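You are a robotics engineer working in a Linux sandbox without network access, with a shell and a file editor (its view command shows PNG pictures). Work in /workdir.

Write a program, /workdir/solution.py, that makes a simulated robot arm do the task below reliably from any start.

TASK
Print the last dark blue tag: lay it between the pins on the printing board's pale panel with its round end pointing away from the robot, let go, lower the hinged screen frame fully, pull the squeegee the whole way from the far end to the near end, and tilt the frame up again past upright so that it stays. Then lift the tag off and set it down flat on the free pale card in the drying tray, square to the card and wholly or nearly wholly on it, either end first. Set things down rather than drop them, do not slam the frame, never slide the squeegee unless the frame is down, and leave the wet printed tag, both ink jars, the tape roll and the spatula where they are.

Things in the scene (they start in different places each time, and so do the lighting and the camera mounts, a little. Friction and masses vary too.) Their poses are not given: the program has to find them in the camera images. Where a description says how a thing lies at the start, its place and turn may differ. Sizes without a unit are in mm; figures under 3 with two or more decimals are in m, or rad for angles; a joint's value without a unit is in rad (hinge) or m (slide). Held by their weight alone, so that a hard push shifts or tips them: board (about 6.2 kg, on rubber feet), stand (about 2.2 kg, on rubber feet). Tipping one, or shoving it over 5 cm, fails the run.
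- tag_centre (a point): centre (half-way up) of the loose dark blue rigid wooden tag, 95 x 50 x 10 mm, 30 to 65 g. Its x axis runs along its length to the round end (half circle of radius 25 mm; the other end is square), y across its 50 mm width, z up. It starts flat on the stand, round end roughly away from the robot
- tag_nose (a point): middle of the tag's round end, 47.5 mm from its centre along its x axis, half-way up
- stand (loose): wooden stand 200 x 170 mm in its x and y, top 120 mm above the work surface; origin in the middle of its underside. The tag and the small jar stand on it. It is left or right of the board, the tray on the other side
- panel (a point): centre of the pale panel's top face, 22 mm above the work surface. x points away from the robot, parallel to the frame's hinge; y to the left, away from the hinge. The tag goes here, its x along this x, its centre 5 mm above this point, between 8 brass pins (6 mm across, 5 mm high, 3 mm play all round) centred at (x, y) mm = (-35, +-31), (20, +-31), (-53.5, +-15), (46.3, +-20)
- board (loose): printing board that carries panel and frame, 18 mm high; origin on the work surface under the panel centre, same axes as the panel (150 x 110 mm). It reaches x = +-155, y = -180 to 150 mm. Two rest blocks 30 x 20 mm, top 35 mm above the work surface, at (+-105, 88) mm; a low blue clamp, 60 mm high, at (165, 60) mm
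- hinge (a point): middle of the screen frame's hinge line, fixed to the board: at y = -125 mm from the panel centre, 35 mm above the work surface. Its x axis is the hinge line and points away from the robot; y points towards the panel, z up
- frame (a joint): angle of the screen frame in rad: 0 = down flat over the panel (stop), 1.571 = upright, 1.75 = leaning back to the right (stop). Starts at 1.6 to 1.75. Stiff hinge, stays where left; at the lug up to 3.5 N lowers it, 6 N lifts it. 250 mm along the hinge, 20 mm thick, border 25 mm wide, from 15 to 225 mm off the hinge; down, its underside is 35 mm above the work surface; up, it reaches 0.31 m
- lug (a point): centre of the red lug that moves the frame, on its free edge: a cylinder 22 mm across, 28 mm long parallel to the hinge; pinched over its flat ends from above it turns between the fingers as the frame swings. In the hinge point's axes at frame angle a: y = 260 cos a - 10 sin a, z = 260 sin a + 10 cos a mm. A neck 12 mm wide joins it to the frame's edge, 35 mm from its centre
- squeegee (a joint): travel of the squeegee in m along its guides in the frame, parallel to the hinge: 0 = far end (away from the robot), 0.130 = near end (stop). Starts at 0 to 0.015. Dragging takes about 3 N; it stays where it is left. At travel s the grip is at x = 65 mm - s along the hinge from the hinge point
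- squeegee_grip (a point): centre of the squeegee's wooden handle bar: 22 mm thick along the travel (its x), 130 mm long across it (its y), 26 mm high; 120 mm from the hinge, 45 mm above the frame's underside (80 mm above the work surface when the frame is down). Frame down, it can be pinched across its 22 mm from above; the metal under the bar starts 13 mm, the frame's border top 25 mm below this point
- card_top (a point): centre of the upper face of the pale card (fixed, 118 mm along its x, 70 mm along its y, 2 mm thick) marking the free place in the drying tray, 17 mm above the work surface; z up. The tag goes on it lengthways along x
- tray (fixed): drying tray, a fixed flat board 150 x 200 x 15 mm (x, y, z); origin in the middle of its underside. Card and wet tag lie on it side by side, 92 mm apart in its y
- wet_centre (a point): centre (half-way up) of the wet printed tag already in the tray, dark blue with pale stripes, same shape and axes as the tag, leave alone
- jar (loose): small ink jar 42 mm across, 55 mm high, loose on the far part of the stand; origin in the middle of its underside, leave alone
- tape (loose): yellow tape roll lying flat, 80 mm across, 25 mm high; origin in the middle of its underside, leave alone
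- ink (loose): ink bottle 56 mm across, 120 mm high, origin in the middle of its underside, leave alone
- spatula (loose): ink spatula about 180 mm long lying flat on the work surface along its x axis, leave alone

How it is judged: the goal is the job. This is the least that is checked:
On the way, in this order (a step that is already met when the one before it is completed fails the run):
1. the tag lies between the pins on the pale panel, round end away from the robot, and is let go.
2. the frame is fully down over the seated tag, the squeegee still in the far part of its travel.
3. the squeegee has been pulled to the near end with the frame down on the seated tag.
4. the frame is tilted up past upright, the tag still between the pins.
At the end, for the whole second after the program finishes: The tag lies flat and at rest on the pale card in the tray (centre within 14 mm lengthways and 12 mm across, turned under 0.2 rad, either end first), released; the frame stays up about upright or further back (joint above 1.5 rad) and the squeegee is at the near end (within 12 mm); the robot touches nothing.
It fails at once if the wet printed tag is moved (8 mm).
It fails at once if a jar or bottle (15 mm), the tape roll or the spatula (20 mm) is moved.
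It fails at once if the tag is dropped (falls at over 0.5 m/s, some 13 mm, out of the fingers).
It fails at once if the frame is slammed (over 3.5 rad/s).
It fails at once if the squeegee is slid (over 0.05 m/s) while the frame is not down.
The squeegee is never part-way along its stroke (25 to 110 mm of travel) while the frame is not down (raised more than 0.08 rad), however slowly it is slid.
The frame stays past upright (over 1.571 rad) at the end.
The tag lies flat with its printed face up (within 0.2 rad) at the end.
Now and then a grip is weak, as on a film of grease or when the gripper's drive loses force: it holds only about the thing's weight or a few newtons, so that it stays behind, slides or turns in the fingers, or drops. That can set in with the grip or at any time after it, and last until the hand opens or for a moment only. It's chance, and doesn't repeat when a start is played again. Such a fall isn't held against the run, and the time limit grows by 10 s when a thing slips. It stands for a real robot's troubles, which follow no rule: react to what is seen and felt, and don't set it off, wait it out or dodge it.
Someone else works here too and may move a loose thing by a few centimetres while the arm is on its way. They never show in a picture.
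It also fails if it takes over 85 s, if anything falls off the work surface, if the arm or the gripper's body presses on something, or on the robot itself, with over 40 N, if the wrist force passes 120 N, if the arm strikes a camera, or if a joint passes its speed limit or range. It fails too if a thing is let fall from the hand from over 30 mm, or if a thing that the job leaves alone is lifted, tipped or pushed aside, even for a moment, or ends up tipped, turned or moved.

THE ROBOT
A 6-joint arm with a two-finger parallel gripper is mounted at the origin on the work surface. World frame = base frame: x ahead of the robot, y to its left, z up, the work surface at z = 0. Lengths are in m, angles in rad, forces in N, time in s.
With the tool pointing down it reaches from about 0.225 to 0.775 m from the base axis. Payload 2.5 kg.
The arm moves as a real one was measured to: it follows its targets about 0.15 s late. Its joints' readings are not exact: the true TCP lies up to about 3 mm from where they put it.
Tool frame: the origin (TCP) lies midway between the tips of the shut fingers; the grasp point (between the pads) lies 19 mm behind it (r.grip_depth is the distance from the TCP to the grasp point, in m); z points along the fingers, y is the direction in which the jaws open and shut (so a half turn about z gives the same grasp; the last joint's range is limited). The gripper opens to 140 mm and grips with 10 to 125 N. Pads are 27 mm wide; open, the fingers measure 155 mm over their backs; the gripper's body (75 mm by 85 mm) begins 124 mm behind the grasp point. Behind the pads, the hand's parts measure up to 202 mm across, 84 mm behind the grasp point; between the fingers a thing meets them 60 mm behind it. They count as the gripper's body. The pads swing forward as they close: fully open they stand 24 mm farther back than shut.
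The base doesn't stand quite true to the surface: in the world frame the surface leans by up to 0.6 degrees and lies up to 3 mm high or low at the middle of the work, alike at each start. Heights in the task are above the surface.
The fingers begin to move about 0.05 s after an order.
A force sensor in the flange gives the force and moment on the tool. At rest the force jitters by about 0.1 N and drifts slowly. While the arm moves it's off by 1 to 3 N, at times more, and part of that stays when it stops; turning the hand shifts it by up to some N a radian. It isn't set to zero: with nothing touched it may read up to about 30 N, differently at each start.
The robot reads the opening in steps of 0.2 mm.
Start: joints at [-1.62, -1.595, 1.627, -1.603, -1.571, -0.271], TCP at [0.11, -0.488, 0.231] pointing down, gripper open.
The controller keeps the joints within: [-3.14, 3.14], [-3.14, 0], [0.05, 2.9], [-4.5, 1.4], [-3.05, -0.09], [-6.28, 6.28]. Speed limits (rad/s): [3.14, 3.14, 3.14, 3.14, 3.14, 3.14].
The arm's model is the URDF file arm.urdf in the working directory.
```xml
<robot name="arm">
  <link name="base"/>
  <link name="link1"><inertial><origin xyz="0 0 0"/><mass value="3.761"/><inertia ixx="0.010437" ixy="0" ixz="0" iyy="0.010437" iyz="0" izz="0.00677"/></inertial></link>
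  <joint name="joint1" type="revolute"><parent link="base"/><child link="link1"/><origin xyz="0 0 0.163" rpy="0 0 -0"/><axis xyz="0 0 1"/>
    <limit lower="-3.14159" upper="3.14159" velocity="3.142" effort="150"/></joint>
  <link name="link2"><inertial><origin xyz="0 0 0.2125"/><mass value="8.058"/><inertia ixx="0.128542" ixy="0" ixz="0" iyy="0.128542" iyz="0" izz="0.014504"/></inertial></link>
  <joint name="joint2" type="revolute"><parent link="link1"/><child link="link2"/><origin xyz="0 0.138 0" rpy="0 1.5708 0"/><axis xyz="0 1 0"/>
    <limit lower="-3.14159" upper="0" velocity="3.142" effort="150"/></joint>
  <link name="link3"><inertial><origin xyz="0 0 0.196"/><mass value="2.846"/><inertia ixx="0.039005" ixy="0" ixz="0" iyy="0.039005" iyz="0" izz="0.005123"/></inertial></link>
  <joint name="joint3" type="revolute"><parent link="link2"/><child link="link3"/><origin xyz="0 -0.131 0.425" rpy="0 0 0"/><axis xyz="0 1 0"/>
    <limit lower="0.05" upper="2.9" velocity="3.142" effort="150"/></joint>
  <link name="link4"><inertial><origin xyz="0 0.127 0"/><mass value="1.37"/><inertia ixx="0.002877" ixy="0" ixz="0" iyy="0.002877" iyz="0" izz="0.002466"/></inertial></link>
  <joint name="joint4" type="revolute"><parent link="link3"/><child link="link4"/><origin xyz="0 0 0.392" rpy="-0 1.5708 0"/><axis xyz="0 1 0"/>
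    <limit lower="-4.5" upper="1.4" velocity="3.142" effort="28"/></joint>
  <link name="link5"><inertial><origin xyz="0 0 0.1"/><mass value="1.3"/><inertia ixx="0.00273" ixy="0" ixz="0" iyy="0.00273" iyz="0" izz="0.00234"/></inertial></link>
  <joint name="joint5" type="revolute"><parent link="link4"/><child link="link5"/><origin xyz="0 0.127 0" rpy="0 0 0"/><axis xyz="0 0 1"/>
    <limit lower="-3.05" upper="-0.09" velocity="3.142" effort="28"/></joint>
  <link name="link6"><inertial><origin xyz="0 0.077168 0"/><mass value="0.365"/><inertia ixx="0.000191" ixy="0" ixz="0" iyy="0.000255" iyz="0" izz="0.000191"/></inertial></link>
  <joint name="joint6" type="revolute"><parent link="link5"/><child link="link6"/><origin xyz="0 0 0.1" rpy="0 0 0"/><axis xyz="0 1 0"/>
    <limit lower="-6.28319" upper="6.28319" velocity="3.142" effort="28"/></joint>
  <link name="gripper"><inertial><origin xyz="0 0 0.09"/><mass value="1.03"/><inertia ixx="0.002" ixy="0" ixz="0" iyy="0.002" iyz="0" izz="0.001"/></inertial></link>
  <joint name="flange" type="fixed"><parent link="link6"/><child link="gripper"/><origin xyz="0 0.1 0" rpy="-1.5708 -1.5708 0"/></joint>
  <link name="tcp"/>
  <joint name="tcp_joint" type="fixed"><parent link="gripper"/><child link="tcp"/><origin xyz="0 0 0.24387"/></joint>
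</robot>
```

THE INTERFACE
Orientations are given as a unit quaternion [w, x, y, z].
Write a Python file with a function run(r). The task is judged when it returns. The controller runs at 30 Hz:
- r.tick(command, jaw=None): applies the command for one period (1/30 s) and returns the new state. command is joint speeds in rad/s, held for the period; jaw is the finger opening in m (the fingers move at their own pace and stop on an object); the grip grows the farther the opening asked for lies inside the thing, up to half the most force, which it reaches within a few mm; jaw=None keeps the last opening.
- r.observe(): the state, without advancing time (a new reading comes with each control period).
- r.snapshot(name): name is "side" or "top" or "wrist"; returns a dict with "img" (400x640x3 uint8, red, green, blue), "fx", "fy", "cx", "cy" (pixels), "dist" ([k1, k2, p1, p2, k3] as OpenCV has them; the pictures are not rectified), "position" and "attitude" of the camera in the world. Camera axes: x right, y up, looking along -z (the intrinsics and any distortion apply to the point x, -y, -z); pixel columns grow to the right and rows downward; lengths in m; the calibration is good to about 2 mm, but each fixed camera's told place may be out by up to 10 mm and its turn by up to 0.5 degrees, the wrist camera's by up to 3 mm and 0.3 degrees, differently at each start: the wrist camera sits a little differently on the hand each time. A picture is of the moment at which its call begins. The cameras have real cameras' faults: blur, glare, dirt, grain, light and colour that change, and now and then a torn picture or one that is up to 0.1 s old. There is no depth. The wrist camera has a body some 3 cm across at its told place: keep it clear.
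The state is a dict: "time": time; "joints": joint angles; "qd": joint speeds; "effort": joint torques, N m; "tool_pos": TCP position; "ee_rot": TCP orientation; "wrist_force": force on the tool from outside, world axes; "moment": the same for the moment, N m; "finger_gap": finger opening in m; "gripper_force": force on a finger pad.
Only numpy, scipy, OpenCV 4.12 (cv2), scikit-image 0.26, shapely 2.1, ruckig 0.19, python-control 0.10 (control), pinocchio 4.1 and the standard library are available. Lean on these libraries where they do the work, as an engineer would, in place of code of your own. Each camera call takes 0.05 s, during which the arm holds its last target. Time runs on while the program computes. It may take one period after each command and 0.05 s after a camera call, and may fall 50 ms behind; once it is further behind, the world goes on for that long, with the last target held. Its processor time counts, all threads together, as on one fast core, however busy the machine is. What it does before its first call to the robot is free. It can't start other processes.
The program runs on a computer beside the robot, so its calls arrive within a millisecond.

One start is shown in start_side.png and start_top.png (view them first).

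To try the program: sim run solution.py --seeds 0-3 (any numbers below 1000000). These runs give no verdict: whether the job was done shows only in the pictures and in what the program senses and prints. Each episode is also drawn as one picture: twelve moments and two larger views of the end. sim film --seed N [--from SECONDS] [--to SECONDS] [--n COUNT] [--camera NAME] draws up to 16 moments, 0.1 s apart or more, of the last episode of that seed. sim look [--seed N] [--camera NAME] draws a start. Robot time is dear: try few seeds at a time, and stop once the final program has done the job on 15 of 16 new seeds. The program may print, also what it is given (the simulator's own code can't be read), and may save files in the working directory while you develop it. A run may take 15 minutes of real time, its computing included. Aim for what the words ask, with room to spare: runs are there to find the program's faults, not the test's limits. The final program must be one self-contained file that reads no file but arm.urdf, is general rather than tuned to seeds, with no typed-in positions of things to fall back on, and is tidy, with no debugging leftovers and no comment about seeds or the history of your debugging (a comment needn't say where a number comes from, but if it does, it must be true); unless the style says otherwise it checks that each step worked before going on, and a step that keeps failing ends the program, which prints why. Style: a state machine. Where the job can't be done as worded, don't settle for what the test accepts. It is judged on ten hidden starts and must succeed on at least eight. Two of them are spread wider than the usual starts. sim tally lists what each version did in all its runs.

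View /workdir/start_side.png

View /workdir/start_top.png

```bash
cd /workdir; ls -la; sim --help; sim run --help; sim look --help; sim film --help; nproc; python3 -V
```

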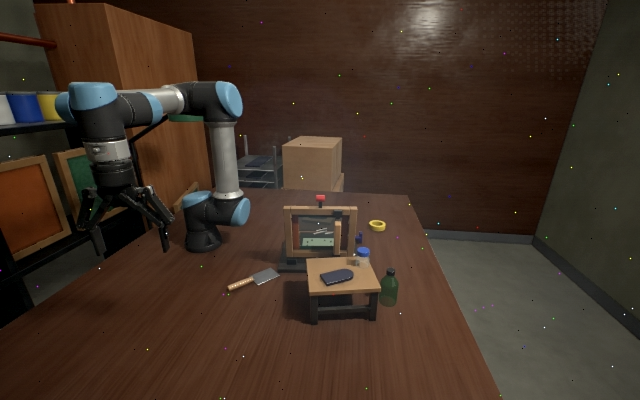

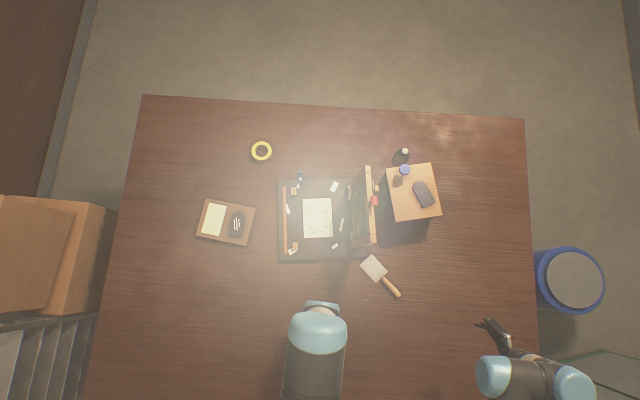

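```text
total 648
drwxr-xr-x  3 agent agent   4096 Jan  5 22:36 .
drwxr-xr-x 23 root  root    4096 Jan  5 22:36 ..
-rw-r--r--  1 agent agent   2854 Jan  1  1970 arm.urdf
drwxr-xr-x  2 agent agent   4096 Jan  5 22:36 pics
-rw-r--r--  1 agent agent 304940 Jan  1  1970 start_side.png
-rw-r--r--  1 agent agent 336824 Jan  1  1970 start_top.png
usage: sim [-h] {run,look,film,tally} ...

positional arguments:
  {run,look,film,tally}

options:
  -h, --help            show this help message and exit
usage: sim run [-h] [--seeds SEEDS] [--film] program

positional arguments:
  program

options:
  -h, --help     show this help message and exit
  --seeds SEEDS
  --film
usage: sim look [-h] [--seed SEED] [--camera CAMERA]

options:
  -h, --help       show this help message and exit
  --seed SEED
  --camera CAMERA
usage: sim film [-h] [--seed SEED] [--from START] [--to STOP] [--n N]
                [--camera CAMERA]

options:
  -h, --help       show this help message and exit
  --seed SEED
  --from START
  --to STOP
  --n N
  --camera CAMERA
4
Python 3.13.15
```

```bash
cd /workdir; mkdir -p d; cat > p0.py <<'E'
import numpy as np, pickle, time, os
def run(r):
    s=r.observe(); print(s, r.grip_depth, [a for a in dir(r) if not a.startswith('_')])
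    out={}
    for n in ['side','top','wrist']:
        c=r.snapshot(n); out[n]=c
        print(n,{k:v for k,v in c.items() if k!='img'})
    out['s']=s
    pickle.dump(out,open('d/p0_%d.pkl'%time.time_ns(),'wb'))
E
time sim run p0.py --seeds 0-1; sim look --seed 2 --camera top; sim look --seed 2 --camera wrist; sim look --seed 2; ls pics d; sim tally
```

```text
seed 0: ran (1.45 s)
  peaks (forces smoothed over 0.04 s; joint_speed as a share of its limit): {'wrist_N': 0.02, 'joint_speed': 0.0}
  printed:
    {'time': 0.0, 'joints': array([-1.6203  , -1.5945  ,  1.6272  , -1.6035  , -1.5708  , -0.271308]), 'qd': array([ 0.00165828, -0.00130403, -0.00318452, -0.00111423, -0.00303161,
            0.00062416]), 'effort': array([ 1.39771197e-01, -2.24153804e+01, -2.37098642e+01, -2.64554525e+00,
            1.18308813e-02,  2.69678118e-03]), 'tool_pos': array([ 0.10999748, -0.48775917,  0.23119886]), 'ee_rot': array([ 2.56400490e-06,  7.81021800e-01, -6.24503761e-01, -4.14845464e-07]), 'wrist_force': array([  9.49427728,  18.33810684, -30.72207587]), 'moment': array([ 0.63587165, -0.0307302 ,  0.17910515]), 'gripper_force': 0.0, 'finger_gap': 0.13999999999999999} 0.0188 ['MotionError', 'grip_depth', 'observe', 'snapshot', 'tick']
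    side {'fx': 291.9277777777778, 'fy': 291.9277777777778, 'cx': 324.2888888888889, 'cy': 207.89444444444445, 'dist': array([0., 0., 0., 0., 0.]), 'position': array([ 0.6437569 , -1.05560437,  0.59204071]), 'attitude': array([0.82364983, 0.56464525, 0.0303098 , 0.0431046 ])}
    top {'fx': 345.89444444444445, 'fy': 345.89444444444445, 'cx': 319.5, 'cy': 199.5, 'dist': array([-0.,  0.,  0.,  0.,  0.]), 'position': array([ 0.29202288, -0.00198887,  1.29847783]), 'attitude': array([-0.69317317, -0.07604348,  0.07313236,  0.71300771])}
    wrist {'fx': 360.05, 'fy': 359.5916666666667, 'cx': 321.075, 'cy': 202.14166666666665, 'dist': array([-0.05527,  0.06271, -0.00089,  0.00088, -0.02046]), 'position': array([ 0.11919726, -0.56730535,  0.45360113]), 'attitude': array([-0.10927418,  0.01308913, -0.12026744,  0.9866223 ])}
seed 1: ran (1.45 s)
  peaks (forces smoothed over 0.04 s; joint_speed as a share of its limit): {'wrist_N': 0.02, 'joint_speed': 0.0}
  printed:
    {'time': 0.0, 'joints': array([-1.6203  , -1.5945  ,  1.6272  , -1.6035  , -1.5708  , -0.271296]), 'qd': array([-4.08438038e-04,  1.52863656e-04, -2.74372160e-03,  5.23150207e-06,
            2.71942406e-03,  3.23189052e-03]), 'effort': array([ 1.41250102e-01, -2.24243233e+01, -2.37064888e+01, -2.64453245e+00,
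            1.93670547e-02,  6.31969521e-03]), 'tool_pos': array([ 0.10999748, -0.48775917,  0.23119886]), 'ee_rot': array([ 2.56400739e-06,  7.81018053e-01, -6.24508447e-01, -4.14830080e-07]), 'wrist_force': array([  2.75574177, -17.4180081 ,  -7.92036936]), 'moment': array([ 0.05018242, -0.01629799,  0.06660819]), 'gripper_force': 0.0, 'finger_gap': 0.13999999999999999} 0.0188 ['MotionError', 'grip_depth', 'observe', 'snapshot', 'tick']
    side {'fx': 291.9277777777778, 'fy': 291.9277777777778, 'cx': 324.2888888888889, 'cy': 207.89444444444445, 'dist': array([0., 0., 0., 0., 0.]), 'position': array([ 0.64356687, -1.04176157,  0.60700735]), 'attitude': array([0.82917497, 0.5568439 , 0.04022198, 0.02785569])}
    top {'fx': 345.89444444444445, 'fy': 345.89444444444445, 'cx': 319.5, 'cy': 199.5, 'dist': array([-0.,  0.,  0.,  0.,  0.]), 'position': array([0.26972858, 0.01000882, 1.31661524]), 'attitude': array([-0.68833843, -0.08179615,  0.07300183,  0.71705671])}
    wrist {'fx': 360.05, 'fy': 359.5916666666667, 'cx': 321.075, 'cy': 202.14166666666665, 'dist': array([-0.05527,  0.06271, -0.00089,  0.00088, -0.02046]), 'position': array([ 0.11920164, -0.56730484,  0.45359886]), 'attitude': array([-0.10927418,  0.01308913, -0.12026744,  0.9866223 ])}
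2 run
picture: /workdir/pics/look_1.png
picture: /workdir/pics/look_2.png
picture: /workdir/pics/look_3.png
d:
p0_1799188596250473203.pkl
p0_1799188596254324326.pkl

pics:
look_1.png
look_2.png
look_3.png
version 1, p0.py: 2 runs, on seeds 0-1; peak wrist force 0 N, highest fall 0 mm, largest shift of a thing to be left alone 0 mm
The program as it stands hasn't run.

real	0m2.531s
user	0m0.008s
sys	0m0.012s
```

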